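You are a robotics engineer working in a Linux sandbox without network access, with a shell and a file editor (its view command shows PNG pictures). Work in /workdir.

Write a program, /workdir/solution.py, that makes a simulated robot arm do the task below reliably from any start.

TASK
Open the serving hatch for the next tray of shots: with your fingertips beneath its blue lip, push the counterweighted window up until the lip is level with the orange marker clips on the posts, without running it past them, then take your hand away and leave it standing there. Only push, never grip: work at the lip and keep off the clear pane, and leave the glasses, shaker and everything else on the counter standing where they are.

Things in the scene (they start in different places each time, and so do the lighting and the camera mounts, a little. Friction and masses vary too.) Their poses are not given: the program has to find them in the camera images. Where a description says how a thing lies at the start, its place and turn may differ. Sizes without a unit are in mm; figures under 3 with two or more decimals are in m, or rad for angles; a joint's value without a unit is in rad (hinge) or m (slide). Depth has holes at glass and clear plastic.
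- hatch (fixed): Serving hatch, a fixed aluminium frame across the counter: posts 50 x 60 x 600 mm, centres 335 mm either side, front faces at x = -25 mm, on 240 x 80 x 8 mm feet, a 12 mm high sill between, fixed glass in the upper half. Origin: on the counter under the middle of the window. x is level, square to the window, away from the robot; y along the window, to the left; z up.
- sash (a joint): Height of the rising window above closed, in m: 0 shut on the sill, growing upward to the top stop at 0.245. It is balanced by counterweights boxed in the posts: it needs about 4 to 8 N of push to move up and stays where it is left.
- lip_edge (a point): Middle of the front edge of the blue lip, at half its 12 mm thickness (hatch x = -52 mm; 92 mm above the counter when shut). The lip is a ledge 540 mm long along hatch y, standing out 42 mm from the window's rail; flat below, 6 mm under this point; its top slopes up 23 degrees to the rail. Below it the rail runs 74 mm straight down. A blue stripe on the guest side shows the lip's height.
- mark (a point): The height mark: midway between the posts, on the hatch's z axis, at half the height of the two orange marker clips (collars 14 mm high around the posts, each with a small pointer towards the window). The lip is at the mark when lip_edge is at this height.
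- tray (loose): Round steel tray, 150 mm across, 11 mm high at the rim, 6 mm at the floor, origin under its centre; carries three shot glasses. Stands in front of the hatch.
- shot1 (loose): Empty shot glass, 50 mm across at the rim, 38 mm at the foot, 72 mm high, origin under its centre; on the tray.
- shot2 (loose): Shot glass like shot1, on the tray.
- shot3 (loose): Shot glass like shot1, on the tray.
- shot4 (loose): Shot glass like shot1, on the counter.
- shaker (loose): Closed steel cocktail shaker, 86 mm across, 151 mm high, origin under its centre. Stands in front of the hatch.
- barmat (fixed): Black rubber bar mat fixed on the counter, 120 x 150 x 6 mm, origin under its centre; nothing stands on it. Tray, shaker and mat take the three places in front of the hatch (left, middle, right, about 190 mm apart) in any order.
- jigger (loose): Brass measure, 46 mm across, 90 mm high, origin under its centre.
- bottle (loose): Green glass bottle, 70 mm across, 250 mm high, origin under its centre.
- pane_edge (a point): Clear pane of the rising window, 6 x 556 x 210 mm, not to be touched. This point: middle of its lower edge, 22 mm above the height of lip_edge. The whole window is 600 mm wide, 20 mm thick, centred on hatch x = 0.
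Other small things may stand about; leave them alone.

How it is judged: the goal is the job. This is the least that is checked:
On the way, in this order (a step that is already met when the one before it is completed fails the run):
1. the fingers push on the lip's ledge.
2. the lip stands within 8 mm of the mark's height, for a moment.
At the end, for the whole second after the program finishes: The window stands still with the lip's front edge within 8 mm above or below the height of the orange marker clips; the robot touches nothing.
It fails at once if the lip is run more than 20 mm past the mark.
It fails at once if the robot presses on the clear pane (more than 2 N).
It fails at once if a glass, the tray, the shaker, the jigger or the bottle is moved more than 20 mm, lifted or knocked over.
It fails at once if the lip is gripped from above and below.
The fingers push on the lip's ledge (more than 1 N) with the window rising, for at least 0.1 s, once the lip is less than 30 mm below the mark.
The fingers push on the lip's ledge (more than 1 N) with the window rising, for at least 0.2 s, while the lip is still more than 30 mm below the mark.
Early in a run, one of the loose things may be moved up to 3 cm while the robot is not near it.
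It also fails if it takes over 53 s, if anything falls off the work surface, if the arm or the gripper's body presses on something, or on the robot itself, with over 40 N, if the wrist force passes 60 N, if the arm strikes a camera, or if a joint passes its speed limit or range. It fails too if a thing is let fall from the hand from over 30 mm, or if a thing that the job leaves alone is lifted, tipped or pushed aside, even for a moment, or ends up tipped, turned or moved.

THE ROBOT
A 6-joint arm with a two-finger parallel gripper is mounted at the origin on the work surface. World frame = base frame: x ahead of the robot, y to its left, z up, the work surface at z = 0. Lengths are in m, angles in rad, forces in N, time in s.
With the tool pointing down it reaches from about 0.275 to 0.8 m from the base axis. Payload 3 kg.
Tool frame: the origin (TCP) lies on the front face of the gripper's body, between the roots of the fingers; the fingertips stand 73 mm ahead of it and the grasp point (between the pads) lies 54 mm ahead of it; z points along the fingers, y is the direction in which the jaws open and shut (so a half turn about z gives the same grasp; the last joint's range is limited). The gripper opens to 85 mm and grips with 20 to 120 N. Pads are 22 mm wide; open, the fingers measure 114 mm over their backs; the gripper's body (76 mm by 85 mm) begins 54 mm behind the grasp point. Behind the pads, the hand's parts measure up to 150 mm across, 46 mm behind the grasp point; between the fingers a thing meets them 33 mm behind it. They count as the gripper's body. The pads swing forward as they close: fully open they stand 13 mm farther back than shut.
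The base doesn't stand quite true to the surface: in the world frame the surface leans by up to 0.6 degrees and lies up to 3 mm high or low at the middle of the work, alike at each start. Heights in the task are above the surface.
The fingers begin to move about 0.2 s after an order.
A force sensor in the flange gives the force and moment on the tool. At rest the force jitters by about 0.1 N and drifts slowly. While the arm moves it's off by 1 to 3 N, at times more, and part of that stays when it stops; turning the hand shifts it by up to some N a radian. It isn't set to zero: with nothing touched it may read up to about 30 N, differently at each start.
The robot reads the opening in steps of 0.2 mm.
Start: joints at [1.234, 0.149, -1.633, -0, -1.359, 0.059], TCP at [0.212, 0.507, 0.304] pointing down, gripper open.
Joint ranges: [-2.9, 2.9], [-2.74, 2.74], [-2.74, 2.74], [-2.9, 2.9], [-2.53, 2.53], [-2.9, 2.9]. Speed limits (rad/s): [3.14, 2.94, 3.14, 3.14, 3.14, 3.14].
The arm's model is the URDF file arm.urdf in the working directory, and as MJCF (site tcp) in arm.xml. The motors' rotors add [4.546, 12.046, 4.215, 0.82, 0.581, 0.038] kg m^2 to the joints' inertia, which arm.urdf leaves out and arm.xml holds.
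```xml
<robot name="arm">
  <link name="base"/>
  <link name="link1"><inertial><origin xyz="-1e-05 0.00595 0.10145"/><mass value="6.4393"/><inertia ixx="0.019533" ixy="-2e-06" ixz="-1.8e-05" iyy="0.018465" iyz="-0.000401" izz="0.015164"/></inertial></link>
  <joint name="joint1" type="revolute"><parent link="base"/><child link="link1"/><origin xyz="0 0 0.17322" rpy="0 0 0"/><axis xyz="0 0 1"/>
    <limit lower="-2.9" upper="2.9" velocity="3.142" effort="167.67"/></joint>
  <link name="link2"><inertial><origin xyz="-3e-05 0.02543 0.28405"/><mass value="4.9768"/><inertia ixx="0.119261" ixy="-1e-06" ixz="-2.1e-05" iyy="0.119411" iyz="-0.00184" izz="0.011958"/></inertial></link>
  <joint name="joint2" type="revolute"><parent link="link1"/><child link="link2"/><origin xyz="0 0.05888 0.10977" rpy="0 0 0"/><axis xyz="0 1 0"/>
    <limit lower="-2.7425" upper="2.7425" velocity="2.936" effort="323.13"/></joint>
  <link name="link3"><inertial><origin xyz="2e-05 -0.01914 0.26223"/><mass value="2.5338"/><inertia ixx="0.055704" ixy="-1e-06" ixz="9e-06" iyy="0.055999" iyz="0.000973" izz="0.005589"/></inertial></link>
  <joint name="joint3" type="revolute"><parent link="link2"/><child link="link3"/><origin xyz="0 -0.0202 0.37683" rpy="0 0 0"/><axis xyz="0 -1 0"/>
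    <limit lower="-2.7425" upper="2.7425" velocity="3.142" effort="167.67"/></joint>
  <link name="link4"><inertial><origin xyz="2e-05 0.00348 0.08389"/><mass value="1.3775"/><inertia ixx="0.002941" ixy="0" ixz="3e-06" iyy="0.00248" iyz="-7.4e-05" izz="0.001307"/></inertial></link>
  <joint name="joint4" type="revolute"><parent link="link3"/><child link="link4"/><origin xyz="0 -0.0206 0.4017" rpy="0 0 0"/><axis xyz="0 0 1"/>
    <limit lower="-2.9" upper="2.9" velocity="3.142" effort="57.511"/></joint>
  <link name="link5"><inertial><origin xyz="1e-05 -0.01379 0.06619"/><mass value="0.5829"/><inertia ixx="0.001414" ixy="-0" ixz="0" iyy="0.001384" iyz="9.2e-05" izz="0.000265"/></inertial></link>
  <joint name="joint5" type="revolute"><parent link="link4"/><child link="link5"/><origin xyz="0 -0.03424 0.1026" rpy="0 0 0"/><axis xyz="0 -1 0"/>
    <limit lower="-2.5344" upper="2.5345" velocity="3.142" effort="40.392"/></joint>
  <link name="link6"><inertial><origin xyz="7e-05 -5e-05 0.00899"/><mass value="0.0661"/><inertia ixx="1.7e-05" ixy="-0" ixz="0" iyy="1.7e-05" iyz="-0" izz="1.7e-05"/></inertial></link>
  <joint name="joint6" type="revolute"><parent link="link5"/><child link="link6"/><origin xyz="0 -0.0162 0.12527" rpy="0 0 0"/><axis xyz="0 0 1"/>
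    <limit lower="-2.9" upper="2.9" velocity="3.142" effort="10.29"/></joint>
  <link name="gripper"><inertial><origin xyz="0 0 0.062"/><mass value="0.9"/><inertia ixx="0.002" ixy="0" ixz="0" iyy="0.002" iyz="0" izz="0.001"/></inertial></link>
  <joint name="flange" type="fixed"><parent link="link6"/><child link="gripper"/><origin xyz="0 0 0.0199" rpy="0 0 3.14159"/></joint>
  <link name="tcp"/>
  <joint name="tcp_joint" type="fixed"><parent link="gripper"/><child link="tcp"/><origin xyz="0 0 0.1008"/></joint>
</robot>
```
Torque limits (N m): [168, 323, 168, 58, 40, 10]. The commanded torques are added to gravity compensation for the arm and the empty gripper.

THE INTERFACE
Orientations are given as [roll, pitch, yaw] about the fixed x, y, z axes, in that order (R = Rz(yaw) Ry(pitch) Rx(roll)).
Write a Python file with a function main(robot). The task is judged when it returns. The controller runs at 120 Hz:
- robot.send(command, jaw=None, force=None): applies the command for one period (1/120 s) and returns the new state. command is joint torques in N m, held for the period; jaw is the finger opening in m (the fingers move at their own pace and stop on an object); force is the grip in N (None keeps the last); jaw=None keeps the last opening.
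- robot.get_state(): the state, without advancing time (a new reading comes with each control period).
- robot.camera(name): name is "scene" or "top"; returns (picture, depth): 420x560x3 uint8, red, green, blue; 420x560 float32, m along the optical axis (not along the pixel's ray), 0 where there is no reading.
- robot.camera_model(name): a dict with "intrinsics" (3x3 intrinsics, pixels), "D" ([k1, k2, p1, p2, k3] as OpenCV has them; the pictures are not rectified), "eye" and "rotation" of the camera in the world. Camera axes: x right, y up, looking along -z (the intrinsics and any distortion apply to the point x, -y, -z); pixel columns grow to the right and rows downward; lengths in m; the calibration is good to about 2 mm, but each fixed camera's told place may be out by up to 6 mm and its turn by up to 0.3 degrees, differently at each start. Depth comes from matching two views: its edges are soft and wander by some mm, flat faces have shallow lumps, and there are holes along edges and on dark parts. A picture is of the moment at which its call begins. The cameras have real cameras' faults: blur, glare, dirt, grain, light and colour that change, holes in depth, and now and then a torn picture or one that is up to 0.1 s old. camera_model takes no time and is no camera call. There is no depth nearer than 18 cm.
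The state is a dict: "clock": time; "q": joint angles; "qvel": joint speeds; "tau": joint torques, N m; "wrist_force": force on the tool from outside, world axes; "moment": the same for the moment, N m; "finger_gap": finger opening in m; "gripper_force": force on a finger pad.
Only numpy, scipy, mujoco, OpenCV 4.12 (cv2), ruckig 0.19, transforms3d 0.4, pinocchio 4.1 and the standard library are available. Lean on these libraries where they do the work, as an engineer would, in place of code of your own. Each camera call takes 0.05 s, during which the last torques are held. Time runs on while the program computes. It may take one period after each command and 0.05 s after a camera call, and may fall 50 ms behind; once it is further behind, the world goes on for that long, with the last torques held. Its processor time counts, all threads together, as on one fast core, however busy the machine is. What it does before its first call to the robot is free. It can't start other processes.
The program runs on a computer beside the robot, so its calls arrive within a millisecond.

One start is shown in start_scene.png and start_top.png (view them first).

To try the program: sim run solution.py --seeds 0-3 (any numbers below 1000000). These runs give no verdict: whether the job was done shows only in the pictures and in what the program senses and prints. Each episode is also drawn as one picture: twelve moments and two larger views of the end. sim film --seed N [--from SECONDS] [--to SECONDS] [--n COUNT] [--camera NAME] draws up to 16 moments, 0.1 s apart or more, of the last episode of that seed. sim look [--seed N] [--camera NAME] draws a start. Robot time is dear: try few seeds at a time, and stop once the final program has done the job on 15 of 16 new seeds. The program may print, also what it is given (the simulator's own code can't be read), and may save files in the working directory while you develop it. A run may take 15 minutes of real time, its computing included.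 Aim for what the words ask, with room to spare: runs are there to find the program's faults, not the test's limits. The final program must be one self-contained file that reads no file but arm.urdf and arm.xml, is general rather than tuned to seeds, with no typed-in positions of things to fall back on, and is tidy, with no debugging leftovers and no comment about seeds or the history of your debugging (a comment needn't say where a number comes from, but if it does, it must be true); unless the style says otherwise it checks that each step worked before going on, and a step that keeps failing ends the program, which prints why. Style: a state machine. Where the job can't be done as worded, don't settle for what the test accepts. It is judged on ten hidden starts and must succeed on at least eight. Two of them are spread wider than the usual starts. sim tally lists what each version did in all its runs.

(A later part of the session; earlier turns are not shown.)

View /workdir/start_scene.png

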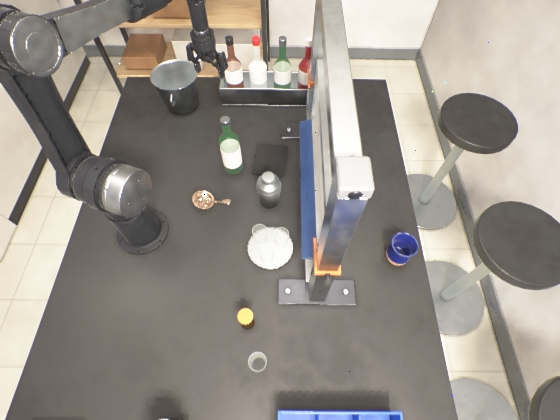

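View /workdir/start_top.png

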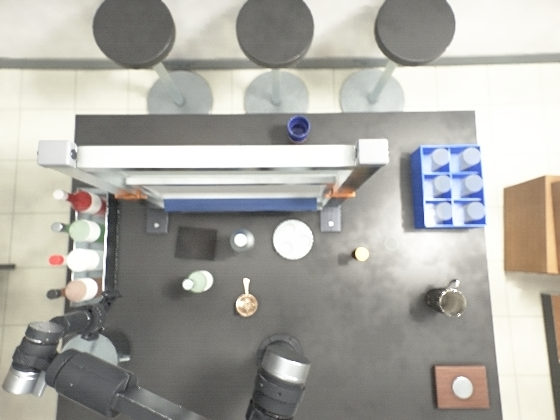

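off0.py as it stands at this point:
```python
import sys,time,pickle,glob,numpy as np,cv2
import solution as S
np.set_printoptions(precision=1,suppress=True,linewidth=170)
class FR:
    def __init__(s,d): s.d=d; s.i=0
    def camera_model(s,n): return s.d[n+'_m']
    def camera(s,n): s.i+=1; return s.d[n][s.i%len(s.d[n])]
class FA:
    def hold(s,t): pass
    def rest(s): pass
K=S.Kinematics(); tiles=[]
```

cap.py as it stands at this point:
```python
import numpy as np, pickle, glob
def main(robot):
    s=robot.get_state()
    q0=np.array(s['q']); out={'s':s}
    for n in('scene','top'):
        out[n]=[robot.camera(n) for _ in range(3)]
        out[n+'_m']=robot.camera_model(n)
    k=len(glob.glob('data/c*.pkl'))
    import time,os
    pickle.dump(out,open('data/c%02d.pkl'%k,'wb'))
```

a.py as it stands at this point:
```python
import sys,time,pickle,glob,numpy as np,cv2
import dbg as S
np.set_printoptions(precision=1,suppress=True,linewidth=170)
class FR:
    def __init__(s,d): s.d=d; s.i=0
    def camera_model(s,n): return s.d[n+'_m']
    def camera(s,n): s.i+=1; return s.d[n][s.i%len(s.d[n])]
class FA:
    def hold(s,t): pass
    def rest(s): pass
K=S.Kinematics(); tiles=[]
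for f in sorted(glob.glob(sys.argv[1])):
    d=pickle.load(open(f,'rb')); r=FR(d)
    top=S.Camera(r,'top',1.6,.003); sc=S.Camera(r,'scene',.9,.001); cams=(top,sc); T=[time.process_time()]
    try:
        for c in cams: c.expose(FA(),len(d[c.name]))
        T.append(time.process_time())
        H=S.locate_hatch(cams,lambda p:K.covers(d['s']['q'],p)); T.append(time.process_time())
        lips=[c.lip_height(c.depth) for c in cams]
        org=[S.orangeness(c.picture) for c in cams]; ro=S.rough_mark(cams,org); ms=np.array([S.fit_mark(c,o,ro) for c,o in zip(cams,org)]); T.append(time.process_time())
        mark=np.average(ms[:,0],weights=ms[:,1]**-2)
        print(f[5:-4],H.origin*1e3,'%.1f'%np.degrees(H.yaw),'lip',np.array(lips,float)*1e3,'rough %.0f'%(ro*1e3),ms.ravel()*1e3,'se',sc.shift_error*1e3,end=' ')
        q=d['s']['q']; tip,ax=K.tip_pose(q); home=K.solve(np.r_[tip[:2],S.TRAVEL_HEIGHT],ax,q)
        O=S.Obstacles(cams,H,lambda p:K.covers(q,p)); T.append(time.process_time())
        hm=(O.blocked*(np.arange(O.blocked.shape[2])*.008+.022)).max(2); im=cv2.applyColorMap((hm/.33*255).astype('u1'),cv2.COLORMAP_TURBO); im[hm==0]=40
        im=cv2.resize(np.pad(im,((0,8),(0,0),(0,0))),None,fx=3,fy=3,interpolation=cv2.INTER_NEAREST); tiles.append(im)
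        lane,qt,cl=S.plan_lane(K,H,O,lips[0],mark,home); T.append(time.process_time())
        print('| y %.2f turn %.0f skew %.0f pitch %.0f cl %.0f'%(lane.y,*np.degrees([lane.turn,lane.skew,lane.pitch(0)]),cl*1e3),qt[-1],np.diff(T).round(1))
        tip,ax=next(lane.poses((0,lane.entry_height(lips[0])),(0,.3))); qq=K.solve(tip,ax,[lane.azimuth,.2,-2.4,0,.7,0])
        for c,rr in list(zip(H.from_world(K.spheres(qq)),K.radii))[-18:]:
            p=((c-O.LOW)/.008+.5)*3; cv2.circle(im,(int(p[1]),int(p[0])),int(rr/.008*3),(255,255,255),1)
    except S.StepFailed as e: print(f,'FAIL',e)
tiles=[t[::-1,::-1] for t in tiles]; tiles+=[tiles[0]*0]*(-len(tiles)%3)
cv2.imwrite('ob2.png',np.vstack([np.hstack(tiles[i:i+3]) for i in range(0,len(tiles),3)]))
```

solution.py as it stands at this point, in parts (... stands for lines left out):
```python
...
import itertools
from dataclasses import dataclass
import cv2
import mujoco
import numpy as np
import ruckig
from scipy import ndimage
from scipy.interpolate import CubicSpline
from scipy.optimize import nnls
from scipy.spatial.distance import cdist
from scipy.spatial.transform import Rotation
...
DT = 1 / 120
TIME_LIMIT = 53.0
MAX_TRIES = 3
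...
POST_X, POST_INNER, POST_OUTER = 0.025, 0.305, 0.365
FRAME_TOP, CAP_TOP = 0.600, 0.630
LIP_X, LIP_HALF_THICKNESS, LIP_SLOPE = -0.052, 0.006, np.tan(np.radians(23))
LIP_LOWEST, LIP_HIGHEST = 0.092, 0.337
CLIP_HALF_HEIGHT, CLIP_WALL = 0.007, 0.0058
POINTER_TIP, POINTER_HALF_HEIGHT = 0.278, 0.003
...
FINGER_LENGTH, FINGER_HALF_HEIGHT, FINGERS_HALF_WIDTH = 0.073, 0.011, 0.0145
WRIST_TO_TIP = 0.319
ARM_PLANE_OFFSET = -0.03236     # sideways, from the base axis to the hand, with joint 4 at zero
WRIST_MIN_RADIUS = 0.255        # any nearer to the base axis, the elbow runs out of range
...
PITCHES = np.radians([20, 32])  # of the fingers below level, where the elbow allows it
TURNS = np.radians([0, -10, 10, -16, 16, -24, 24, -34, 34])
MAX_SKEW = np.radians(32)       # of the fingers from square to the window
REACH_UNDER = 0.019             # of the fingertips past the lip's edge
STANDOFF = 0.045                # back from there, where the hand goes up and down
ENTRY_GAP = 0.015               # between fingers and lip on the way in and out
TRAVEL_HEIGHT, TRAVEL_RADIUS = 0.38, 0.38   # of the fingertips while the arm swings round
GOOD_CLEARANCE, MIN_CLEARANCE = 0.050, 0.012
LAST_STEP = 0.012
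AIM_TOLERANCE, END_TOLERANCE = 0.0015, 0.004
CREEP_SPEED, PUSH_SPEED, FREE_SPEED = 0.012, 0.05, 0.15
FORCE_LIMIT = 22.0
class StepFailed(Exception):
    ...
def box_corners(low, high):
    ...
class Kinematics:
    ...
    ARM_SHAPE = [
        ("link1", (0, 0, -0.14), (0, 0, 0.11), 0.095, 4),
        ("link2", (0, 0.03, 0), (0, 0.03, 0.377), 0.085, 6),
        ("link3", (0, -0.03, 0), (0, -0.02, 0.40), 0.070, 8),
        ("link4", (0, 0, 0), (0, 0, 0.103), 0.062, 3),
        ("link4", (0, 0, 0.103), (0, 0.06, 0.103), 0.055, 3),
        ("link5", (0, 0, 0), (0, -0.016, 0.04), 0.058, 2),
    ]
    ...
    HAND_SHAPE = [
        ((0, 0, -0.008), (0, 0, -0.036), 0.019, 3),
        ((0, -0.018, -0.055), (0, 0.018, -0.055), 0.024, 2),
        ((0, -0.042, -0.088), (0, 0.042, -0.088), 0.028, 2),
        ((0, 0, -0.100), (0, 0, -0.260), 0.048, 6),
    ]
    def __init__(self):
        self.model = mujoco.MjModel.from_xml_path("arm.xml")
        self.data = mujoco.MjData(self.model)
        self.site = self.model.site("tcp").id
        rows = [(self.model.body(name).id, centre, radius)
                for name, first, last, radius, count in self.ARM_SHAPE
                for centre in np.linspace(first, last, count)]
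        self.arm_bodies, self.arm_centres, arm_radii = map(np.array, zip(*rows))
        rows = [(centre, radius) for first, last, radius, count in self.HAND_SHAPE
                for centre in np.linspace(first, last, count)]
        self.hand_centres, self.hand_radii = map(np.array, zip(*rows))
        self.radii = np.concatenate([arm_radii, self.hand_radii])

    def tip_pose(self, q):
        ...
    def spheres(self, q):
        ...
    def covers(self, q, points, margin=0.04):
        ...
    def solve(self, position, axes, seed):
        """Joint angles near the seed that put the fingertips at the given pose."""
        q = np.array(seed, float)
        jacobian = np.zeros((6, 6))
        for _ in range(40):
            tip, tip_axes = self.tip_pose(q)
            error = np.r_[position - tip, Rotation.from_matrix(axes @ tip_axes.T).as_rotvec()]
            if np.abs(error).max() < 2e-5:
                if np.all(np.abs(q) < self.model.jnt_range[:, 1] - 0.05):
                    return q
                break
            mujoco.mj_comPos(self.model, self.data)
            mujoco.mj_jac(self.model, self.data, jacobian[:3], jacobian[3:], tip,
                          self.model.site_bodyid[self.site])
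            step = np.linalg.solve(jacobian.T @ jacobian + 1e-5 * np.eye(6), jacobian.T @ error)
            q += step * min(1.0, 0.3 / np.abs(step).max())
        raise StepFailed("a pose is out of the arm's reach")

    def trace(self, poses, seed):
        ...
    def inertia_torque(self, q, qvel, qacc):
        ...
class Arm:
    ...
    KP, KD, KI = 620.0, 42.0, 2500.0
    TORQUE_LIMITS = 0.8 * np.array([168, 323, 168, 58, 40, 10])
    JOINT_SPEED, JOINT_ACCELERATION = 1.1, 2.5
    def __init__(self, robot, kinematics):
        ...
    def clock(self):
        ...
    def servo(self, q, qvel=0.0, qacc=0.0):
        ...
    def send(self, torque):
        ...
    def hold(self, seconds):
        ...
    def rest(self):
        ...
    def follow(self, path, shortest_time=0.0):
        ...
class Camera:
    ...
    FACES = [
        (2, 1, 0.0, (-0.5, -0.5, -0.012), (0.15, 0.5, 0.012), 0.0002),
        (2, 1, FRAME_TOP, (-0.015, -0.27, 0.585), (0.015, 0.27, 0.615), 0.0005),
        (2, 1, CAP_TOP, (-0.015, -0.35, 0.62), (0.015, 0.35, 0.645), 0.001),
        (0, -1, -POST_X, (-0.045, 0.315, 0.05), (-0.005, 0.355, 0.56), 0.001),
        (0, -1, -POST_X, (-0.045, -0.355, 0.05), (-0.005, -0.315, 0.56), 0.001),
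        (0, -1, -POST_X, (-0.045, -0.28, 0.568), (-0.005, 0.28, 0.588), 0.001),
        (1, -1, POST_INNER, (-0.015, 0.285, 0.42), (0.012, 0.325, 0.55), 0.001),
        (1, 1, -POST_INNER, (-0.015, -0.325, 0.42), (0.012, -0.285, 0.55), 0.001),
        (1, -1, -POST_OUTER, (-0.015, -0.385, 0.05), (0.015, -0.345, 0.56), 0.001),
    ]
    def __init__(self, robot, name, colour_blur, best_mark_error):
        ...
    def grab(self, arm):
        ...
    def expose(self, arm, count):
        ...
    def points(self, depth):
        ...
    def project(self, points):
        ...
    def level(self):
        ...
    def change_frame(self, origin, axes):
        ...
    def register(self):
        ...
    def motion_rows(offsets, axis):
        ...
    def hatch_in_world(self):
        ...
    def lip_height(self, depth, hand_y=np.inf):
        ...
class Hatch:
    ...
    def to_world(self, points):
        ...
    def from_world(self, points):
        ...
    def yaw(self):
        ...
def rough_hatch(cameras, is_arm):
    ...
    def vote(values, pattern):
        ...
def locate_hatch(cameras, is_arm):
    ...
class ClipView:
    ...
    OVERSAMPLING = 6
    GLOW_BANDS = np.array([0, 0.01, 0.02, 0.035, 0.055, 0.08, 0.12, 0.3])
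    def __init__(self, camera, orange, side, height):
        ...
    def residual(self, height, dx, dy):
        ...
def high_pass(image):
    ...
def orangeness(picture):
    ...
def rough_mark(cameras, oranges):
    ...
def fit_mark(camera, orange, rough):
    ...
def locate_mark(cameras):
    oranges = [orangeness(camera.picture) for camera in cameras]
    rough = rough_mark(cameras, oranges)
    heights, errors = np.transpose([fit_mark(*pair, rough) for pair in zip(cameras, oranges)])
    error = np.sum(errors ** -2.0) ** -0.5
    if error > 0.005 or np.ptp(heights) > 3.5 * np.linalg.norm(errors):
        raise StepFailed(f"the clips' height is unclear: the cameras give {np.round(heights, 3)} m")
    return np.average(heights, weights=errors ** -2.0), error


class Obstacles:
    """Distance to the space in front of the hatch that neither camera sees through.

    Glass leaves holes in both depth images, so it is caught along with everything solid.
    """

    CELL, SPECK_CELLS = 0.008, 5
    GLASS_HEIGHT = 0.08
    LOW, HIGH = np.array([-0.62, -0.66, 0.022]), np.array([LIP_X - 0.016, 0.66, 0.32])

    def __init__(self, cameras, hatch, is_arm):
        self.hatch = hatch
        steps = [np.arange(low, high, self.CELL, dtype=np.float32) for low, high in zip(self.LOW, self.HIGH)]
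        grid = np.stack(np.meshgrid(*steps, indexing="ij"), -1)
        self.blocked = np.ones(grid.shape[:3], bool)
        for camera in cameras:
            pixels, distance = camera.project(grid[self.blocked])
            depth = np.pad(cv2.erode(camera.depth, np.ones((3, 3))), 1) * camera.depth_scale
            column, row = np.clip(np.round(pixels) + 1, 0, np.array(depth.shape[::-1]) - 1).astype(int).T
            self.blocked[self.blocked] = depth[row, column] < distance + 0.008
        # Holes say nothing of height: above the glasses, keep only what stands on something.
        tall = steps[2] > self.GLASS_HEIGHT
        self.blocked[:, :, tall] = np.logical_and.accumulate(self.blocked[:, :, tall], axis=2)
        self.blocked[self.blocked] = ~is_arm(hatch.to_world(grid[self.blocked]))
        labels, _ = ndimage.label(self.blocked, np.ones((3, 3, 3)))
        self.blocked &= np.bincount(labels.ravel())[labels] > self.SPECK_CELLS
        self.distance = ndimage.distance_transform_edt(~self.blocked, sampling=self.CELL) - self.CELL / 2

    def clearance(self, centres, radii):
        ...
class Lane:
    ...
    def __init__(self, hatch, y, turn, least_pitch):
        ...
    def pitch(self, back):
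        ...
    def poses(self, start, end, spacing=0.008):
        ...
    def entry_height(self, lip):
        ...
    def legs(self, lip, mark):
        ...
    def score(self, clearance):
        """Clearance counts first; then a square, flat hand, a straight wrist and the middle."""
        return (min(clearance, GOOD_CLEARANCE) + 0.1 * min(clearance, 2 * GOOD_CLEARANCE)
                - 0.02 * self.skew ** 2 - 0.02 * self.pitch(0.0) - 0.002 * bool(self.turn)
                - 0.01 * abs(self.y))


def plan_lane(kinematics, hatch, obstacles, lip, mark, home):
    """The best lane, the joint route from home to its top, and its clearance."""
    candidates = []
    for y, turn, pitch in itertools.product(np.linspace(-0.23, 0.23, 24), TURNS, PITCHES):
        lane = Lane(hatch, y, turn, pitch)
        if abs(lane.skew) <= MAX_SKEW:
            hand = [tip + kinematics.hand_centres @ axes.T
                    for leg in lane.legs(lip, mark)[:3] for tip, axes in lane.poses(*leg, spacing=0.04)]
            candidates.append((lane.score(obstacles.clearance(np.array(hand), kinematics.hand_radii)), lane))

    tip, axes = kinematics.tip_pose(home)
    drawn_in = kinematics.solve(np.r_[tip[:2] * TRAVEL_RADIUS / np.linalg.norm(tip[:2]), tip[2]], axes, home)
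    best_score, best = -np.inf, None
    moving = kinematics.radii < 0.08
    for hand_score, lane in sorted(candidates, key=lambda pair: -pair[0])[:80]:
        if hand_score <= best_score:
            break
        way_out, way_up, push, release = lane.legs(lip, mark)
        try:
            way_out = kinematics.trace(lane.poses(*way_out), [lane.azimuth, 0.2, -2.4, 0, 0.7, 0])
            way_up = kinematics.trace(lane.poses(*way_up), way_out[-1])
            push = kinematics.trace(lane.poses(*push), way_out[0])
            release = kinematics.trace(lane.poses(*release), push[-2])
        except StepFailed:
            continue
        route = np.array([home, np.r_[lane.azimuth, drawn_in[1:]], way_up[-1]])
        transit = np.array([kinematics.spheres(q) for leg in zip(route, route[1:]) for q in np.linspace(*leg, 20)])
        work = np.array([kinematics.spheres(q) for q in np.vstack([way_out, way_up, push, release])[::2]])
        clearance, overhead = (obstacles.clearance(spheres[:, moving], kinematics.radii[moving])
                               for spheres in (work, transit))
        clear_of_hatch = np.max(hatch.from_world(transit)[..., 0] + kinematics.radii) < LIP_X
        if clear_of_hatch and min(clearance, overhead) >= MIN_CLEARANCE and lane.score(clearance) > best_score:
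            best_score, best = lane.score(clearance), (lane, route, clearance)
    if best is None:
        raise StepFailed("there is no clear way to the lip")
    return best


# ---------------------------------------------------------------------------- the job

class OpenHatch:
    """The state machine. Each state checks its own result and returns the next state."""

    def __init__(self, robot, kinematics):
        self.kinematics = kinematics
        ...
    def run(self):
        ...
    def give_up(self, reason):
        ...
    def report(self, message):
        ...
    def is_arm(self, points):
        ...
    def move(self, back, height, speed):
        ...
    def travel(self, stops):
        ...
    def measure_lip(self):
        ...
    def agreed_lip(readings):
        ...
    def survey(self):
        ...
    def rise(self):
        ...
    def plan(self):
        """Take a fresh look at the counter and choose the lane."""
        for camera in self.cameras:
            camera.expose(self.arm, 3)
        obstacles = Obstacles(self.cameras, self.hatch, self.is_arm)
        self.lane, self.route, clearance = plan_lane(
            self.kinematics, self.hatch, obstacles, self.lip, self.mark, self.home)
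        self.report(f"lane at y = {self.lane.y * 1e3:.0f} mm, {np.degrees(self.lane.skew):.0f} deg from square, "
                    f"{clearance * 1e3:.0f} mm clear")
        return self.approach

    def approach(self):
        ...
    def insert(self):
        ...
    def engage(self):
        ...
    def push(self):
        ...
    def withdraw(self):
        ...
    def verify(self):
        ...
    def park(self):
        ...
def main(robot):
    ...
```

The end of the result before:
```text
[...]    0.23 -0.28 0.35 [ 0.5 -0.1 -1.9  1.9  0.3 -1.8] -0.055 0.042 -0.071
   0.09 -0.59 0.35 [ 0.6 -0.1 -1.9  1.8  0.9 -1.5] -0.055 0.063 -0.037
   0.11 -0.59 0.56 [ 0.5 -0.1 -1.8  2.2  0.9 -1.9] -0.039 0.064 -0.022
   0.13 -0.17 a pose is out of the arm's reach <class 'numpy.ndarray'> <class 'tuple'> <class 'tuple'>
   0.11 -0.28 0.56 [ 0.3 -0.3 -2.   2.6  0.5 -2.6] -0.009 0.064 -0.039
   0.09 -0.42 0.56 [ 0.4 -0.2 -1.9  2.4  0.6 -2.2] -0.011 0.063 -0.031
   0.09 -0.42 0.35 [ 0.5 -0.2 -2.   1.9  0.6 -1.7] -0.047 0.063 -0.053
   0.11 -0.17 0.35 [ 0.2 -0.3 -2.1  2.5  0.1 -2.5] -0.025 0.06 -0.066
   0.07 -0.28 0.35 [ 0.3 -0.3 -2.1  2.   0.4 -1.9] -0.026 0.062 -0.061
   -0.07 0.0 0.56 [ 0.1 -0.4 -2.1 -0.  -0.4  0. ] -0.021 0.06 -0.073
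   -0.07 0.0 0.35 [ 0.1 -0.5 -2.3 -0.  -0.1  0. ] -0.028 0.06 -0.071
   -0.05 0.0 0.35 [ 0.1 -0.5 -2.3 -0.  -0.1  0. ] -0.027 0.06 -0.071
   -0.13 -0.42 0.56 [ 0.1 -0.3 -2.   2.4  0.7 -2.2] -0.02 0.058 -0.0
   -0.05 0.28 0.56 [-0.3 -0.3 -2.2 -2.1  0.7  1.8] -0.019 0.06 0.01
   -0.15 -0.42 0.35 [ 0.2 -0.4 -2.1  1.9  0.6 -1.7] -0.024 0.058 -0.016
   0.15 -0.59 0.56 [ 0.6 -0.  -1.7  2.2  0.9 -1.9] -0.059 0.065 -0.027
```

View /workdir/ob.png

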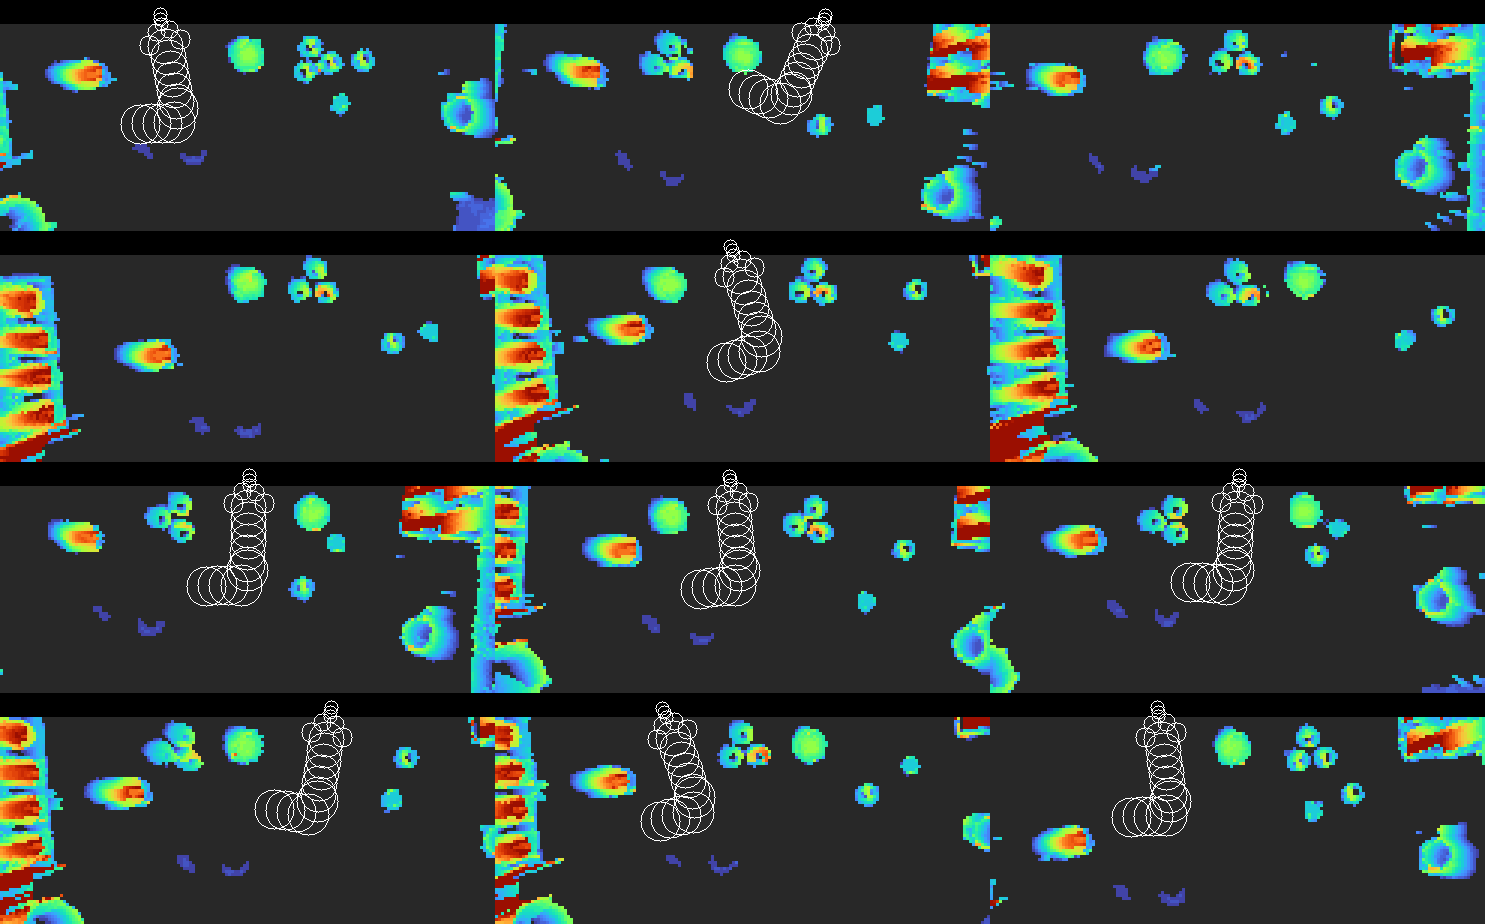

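```bash
cd /workdir; cat > a.py <<'E'
from off0 import *
import mujoco
im=np.zeros((600,1800,3),'u1')
for k in range(12):
  d=pickle.load(open('data/c%02d.pkl'%k,'rb')); q=d['s']['q']; C=K.spheres(q); b=K.model.body('link4').id; o=K.data.xpos[b].copy(); R=K.data.xmat[b].reshape(3,3).copy()
  for n,col in(('scene',(0,255,255)),('top',(255,255,255))):
    c=S.Camera(FR(d),n,1,1); c.expose(FA(),3); c.level(); P=c.points(c.depth).reshape(-1,3); L=(P-o)@R; L=L[(np.linalg.norm(L,axis=1)<.4)&(P[:,2]>.3)]
    for i,(a,bb) in enumerate(((2,1),(2,0),(0,1))):
        u=(300+600*i+L[:,a]*1100).astype(int); v=(300-L[:,bb]*1100).astype(int); s=(v>=0)&(v<600)&(abs(u-300-600*i)<299); im[v[s],u[s]]=col
for c,r in zip((C-o)@R,K.radii):
    if np.linalg.norm(c)<.3:
        for i,(a,bb) in enumerate(((2,1),(2,0),(0,1))): cv2.circle(im,(int(300+600*i+c[a]*1100),int(300-c[bb]*1100)),int(r*1100),(0,160,0),1)
cv2.imwrite('r.png',im)
E
python3 a.py
cat > p.py <<'E'
s=open('solution.py').read()
def rep(a,b):
    global s
    assert a in s,a
    s=s.replace(a,b)
rep('''                if np.all(np.abs(q) <''','''                q = (q + np.pi) % (2 * np.pi) - np.pi
                if np.all(np.abs(q) <''')
rep('''        self.blocked &= np.bincount(labels.ravel())[labels] > self.SPECK_CELLS
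''','''        sizes = np.bincount(labels.ravel())[labels]
        self.blocked &= np.where(np.isin(labels, labels[:, :, :3]), sizes > 5, sizes > 60)
''')
rep("        labels, _ = ndimage.label(self.blocked","        # Specks are depth noise, the more surely so when they float.\n        labels, _ = ndimage.label(self.blocked")
rep("CELL, SPECK_CELLS = 0.008, 5","CELL = 0.008")
a=s.index('def plan_lane'); b=s.index('# ---------------------------------------------------------------------------- the job')
s=s[:a]+'''class Planner:
    """Chooses the lane, and the side for the wrist's bulky motor, that leave the most room."""

    def __init__(self, kinematics, hatch, obstacles, lip, mark, home):
        self.kinematics, self.hatch, self.obstacles = kinematics, hatch, obstacles
        self.lip, self.mark, self.home = lip, mark, home
        tip, axes = kinematics.tip_pose(home)
        tip[:2] *= TRAVEL_RADIUS / np.linalg.norm(tip[:2])
        self.drawn_in = kinematics.solve(tip, axes, home)

    def best(self):
        """The best lane, the joint route from home to its top, and its clearance."""
        lanes = [Lane(self.hatch, *choice)
                 for choice in itertools.product(np.linspace(-0.23, 0.23, 24), TURNS, PITCHES)]
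        ranked = [(lane.score(self.hand_clearance(lane)), lane) for lane in lanes if abs(lane.skew) <= MAX_SKEW]
        best_score, best = -np.inf, None
        # The hand alone, and then the arm at its lowest, bound the score of the whole motion.
        for hand_score, lane in sorted(ranked, key=lambda pair: -pair[0]):
            if hand_score <= best_score:
                break
            lowest_pose = next(lane.poses(*lane.legs(self.lip, self.mark)[0]))
            for wrist in ([0, 0.7, 0], [np.pi, -0.7, np.pi]):
                try:
                    lowest = self.kinematics.solve(*lowest_pose, [lane.azimuth, 0.2, -2.4, *wrist])
                    clearance = self.arm_clearance([lowest])
                    if clearance < MIN_CLEARANCE or lane.score(clearance) <= best_score:
                        continue
                    route, clearance = self.rehearse(lane, lowest)
                except StepFailed:
                    continue
                if lane.score(clearance) > best_score:
                    best_score, best = lane.score(clearance), (lane, route, clearance)
        if best is None:
            raise StepFailed("there is no clear way to the lip")
        return best

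    def hand_clearance(self, lane):
        hand = [tip + self.kinematics.hand_centres @ axes.T
                for leg in lane.legs(self.lip, self.mark)[:2] for tip, axes in lane.poses(*leg, spacing=0.06)]
        return self.obstacles.clearance(np.array(hand), self.kinematics.hand_radii)

    def arm_clearance(self, path):
        free = self.kinematics.beyond_elbow
        spheres = np.array([self.kinematics.spheres(q)[free] for q in path])
        return self.obstacles.clearance(spheres, self.kinematics.radii[free])

    def rehearse(self, lane, lowest):
        """Go through the whole motion; return its route and clearance, or raise StepFailed."""
        trace = self.kinematics.trace
        legs = [lane.poses(*leg) for leg in lane.legs(self.lip, self.mark)]
        way_out = trace(legs[0], lowest)
        way_up = trace(legs[1], way_out[-1])
        push = trace(legs[2], lowest)
        release = trace(legs[3], push[-2])
        clearance = self.arm_clearance(np.vstack([way_out, way_up, push, release])[::2])

        route = np.array([self.home, np.r_[lane.azimuth, self.drawn_in[1:]], way_up[-1]])
        transit = np.vstack([np.linspace(*leg, 20) for leg in zip(route, route[1:])])
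        foremost = max(np.max(self.hatch.from_world(self.kinematics.spheres(q))[:, 0] + self.kinematics.radii)
                       for q in transit)
        if foremost > LIP_X or min(clearance, self.arm_clearance(transit)) < MIN_CLEARANCE:
            raise StepFailed("the way is not clear")
        return route, clearance


'''+s[b:]
rep('''        self.radii = np.concatenate([arm_radii, self.hand_radii])
''','''        self.radii = np.concatenate([arm_radii, self.hand_radii])
        self.beyond_elbow = slice(np.argmax(self.arm_bodies == self.model.body("link3").id), None)
''')
rep('''        self.lane, self.route, clearance = plan_lane(
            self.kinematics, self.hatch, obstacles, self.lip, self.mark, self.home)''','''        planner = Planner(self.kinematics, self.hatch, obstacles, self.lip, self.mark, self.home)
        self.lane, self.route, clearance = planner.best()''')
open('solution.py','w').write(s)
s=open('off.py').read()
rep("S.plan_lane(K,H,O,lips[0],mark,home)","S.Planner(K,H,O,lips[0],mark,home).best()")
rep("tip,ax=next(lane.poses((0,lane.entry_height(lips[0])),(0,.3))); qq=K.solve(tip,ax,[lane.azimuth,.2,-2.4,0,.7,0])","e=lane.entry_height(lips[0]); qq=K.trace(lane.poses((S.STANDOFF,S.TRAVEL_HEIGHT),(S.STANDOFF,e)),qt[-1])[-1]; qq=K.trace(lane.poses((S.STANDOFF,e),(0,e)),qq)[-1]; print('      ',qq)")
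rep("[-18:]","[-23:]")
open('off.py','w').write(s)
E
python3 p.py;  export OMP_NUM_THREADS=1 OPENBLAS_NUM_THREADS=1; python3 off.py 'data/c*.pkl' | cut -d'|' -f2
```

View /workdir/r.png

View /workdir/ob.png

```text
 y 0.23 turn -16 skew 11 pitch 20 cl 79 [ 0.4 -0.7 -2.3  2.3  0.4 -2.2] [0.1 0.3 0.2 0.2 0.4]
       [ 0.6  0.2 -2.4  0.7  0.8 -0.3]
 y -0.23 turn 0 skew -23 pitch 32 cl 48 [-0.3 -0.3 -2.1 -0.  -0.4  0. ] [0.1 0.4 0.2 0.2 0.3]
       [-0.3  0.3 -2.2 -0.   0.4  0. ]
 y -0.17 turn 24 skew 1 pitch 32 cl 19 [-0.7 -0.2 -1.9  0.9 -0.8 -1.2] [0.1 0.3 0.2 0.2 0.4]
       [-0.7  0.3 -2.   1.6 -0.6 -2.1]
 y 0.17 turn -16 skew 13 pitch 32 cl 31 [ 0.6 -0.2 -2.  -0.9 -0.5  1.1] [0.1 0.3 0.2 0.2 0.3]
       [ 0.4  0.3 -2.1 -2.6 -0.4  2.7]
 y 0.03 turn 0 skew 19 pitch 20 cl 50 [ 0.2 -0.6 -2.4 -0.  -0.1  0. ] [0.1 0.3 0.2 0.2 0.5]
       [ 0.2  0.3 -2.4 -0.   0.8  0. ]
c05 [670.5 136.3   0.2] -2.9 lip [93.  93.2] rough 226 [227.5   3.7 229.6   1.6] se [0.6 0.8] data/c05.pkl FAIL there is no clear way to the lip
 y -0.01 turn 10 skew -1 pitch 20 cl 51 [-0.5 -0.6 -2.5 -1.7  0.6  1.5] [0.1 0.3 0.2 0.2 0.4]
       [-0.3  0.4 -2.4 -0.4  0.9  0.1]
 y 0.03 turn 0 skew 6 pitch 20 cl 47 [ 0.2 -0.6 -2.4 -0.  -0.1  0. ] [0.1 0.3 0.2 0.2 0.3]
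       [ 0.2  0.4 -2.4 -0.   0.8  0. ]
 y -0.01 turn 0 skew -4 pitch 20 cl 61 [-0.1 -0.7 -2.3 -0.  -0.6  0. ] [0.1 0.3 0.2 0.2 0.3]
       [-0.1  0.1 -2.6 -0.   0.8  0. ]
 y -0.23 turn 0 skew -9 pitch 20 cl 93 [-0.2 -0.6 -2.4 -0.  -0.2  0. ] [0.1 0.3 0.2 0.2 0.3]
       [-0.2  0.2 -2.4 -0.   0.7  0. ]
 y 0.21 turn -16 skew 14 pitch 32 cl 64 [ 0.6 -0.4 -2.2 -0.8 -0.5  1. ] [0.1 0.3 0.2 0.2 0.4]
       [ 0.4  0.3 -2.3 -2.7 -0.4  2.8]
 y 0.21 turn -24 skew -6 pitch 20 cl 96 [ 0.4 -0.2 -2.2 -1.6 -0.6  1.8] [0.1 0.3 0.2 0.2 0.3]
       [ 0.3  0.4 -2.2 -2.5 -0.8  2.8]
```

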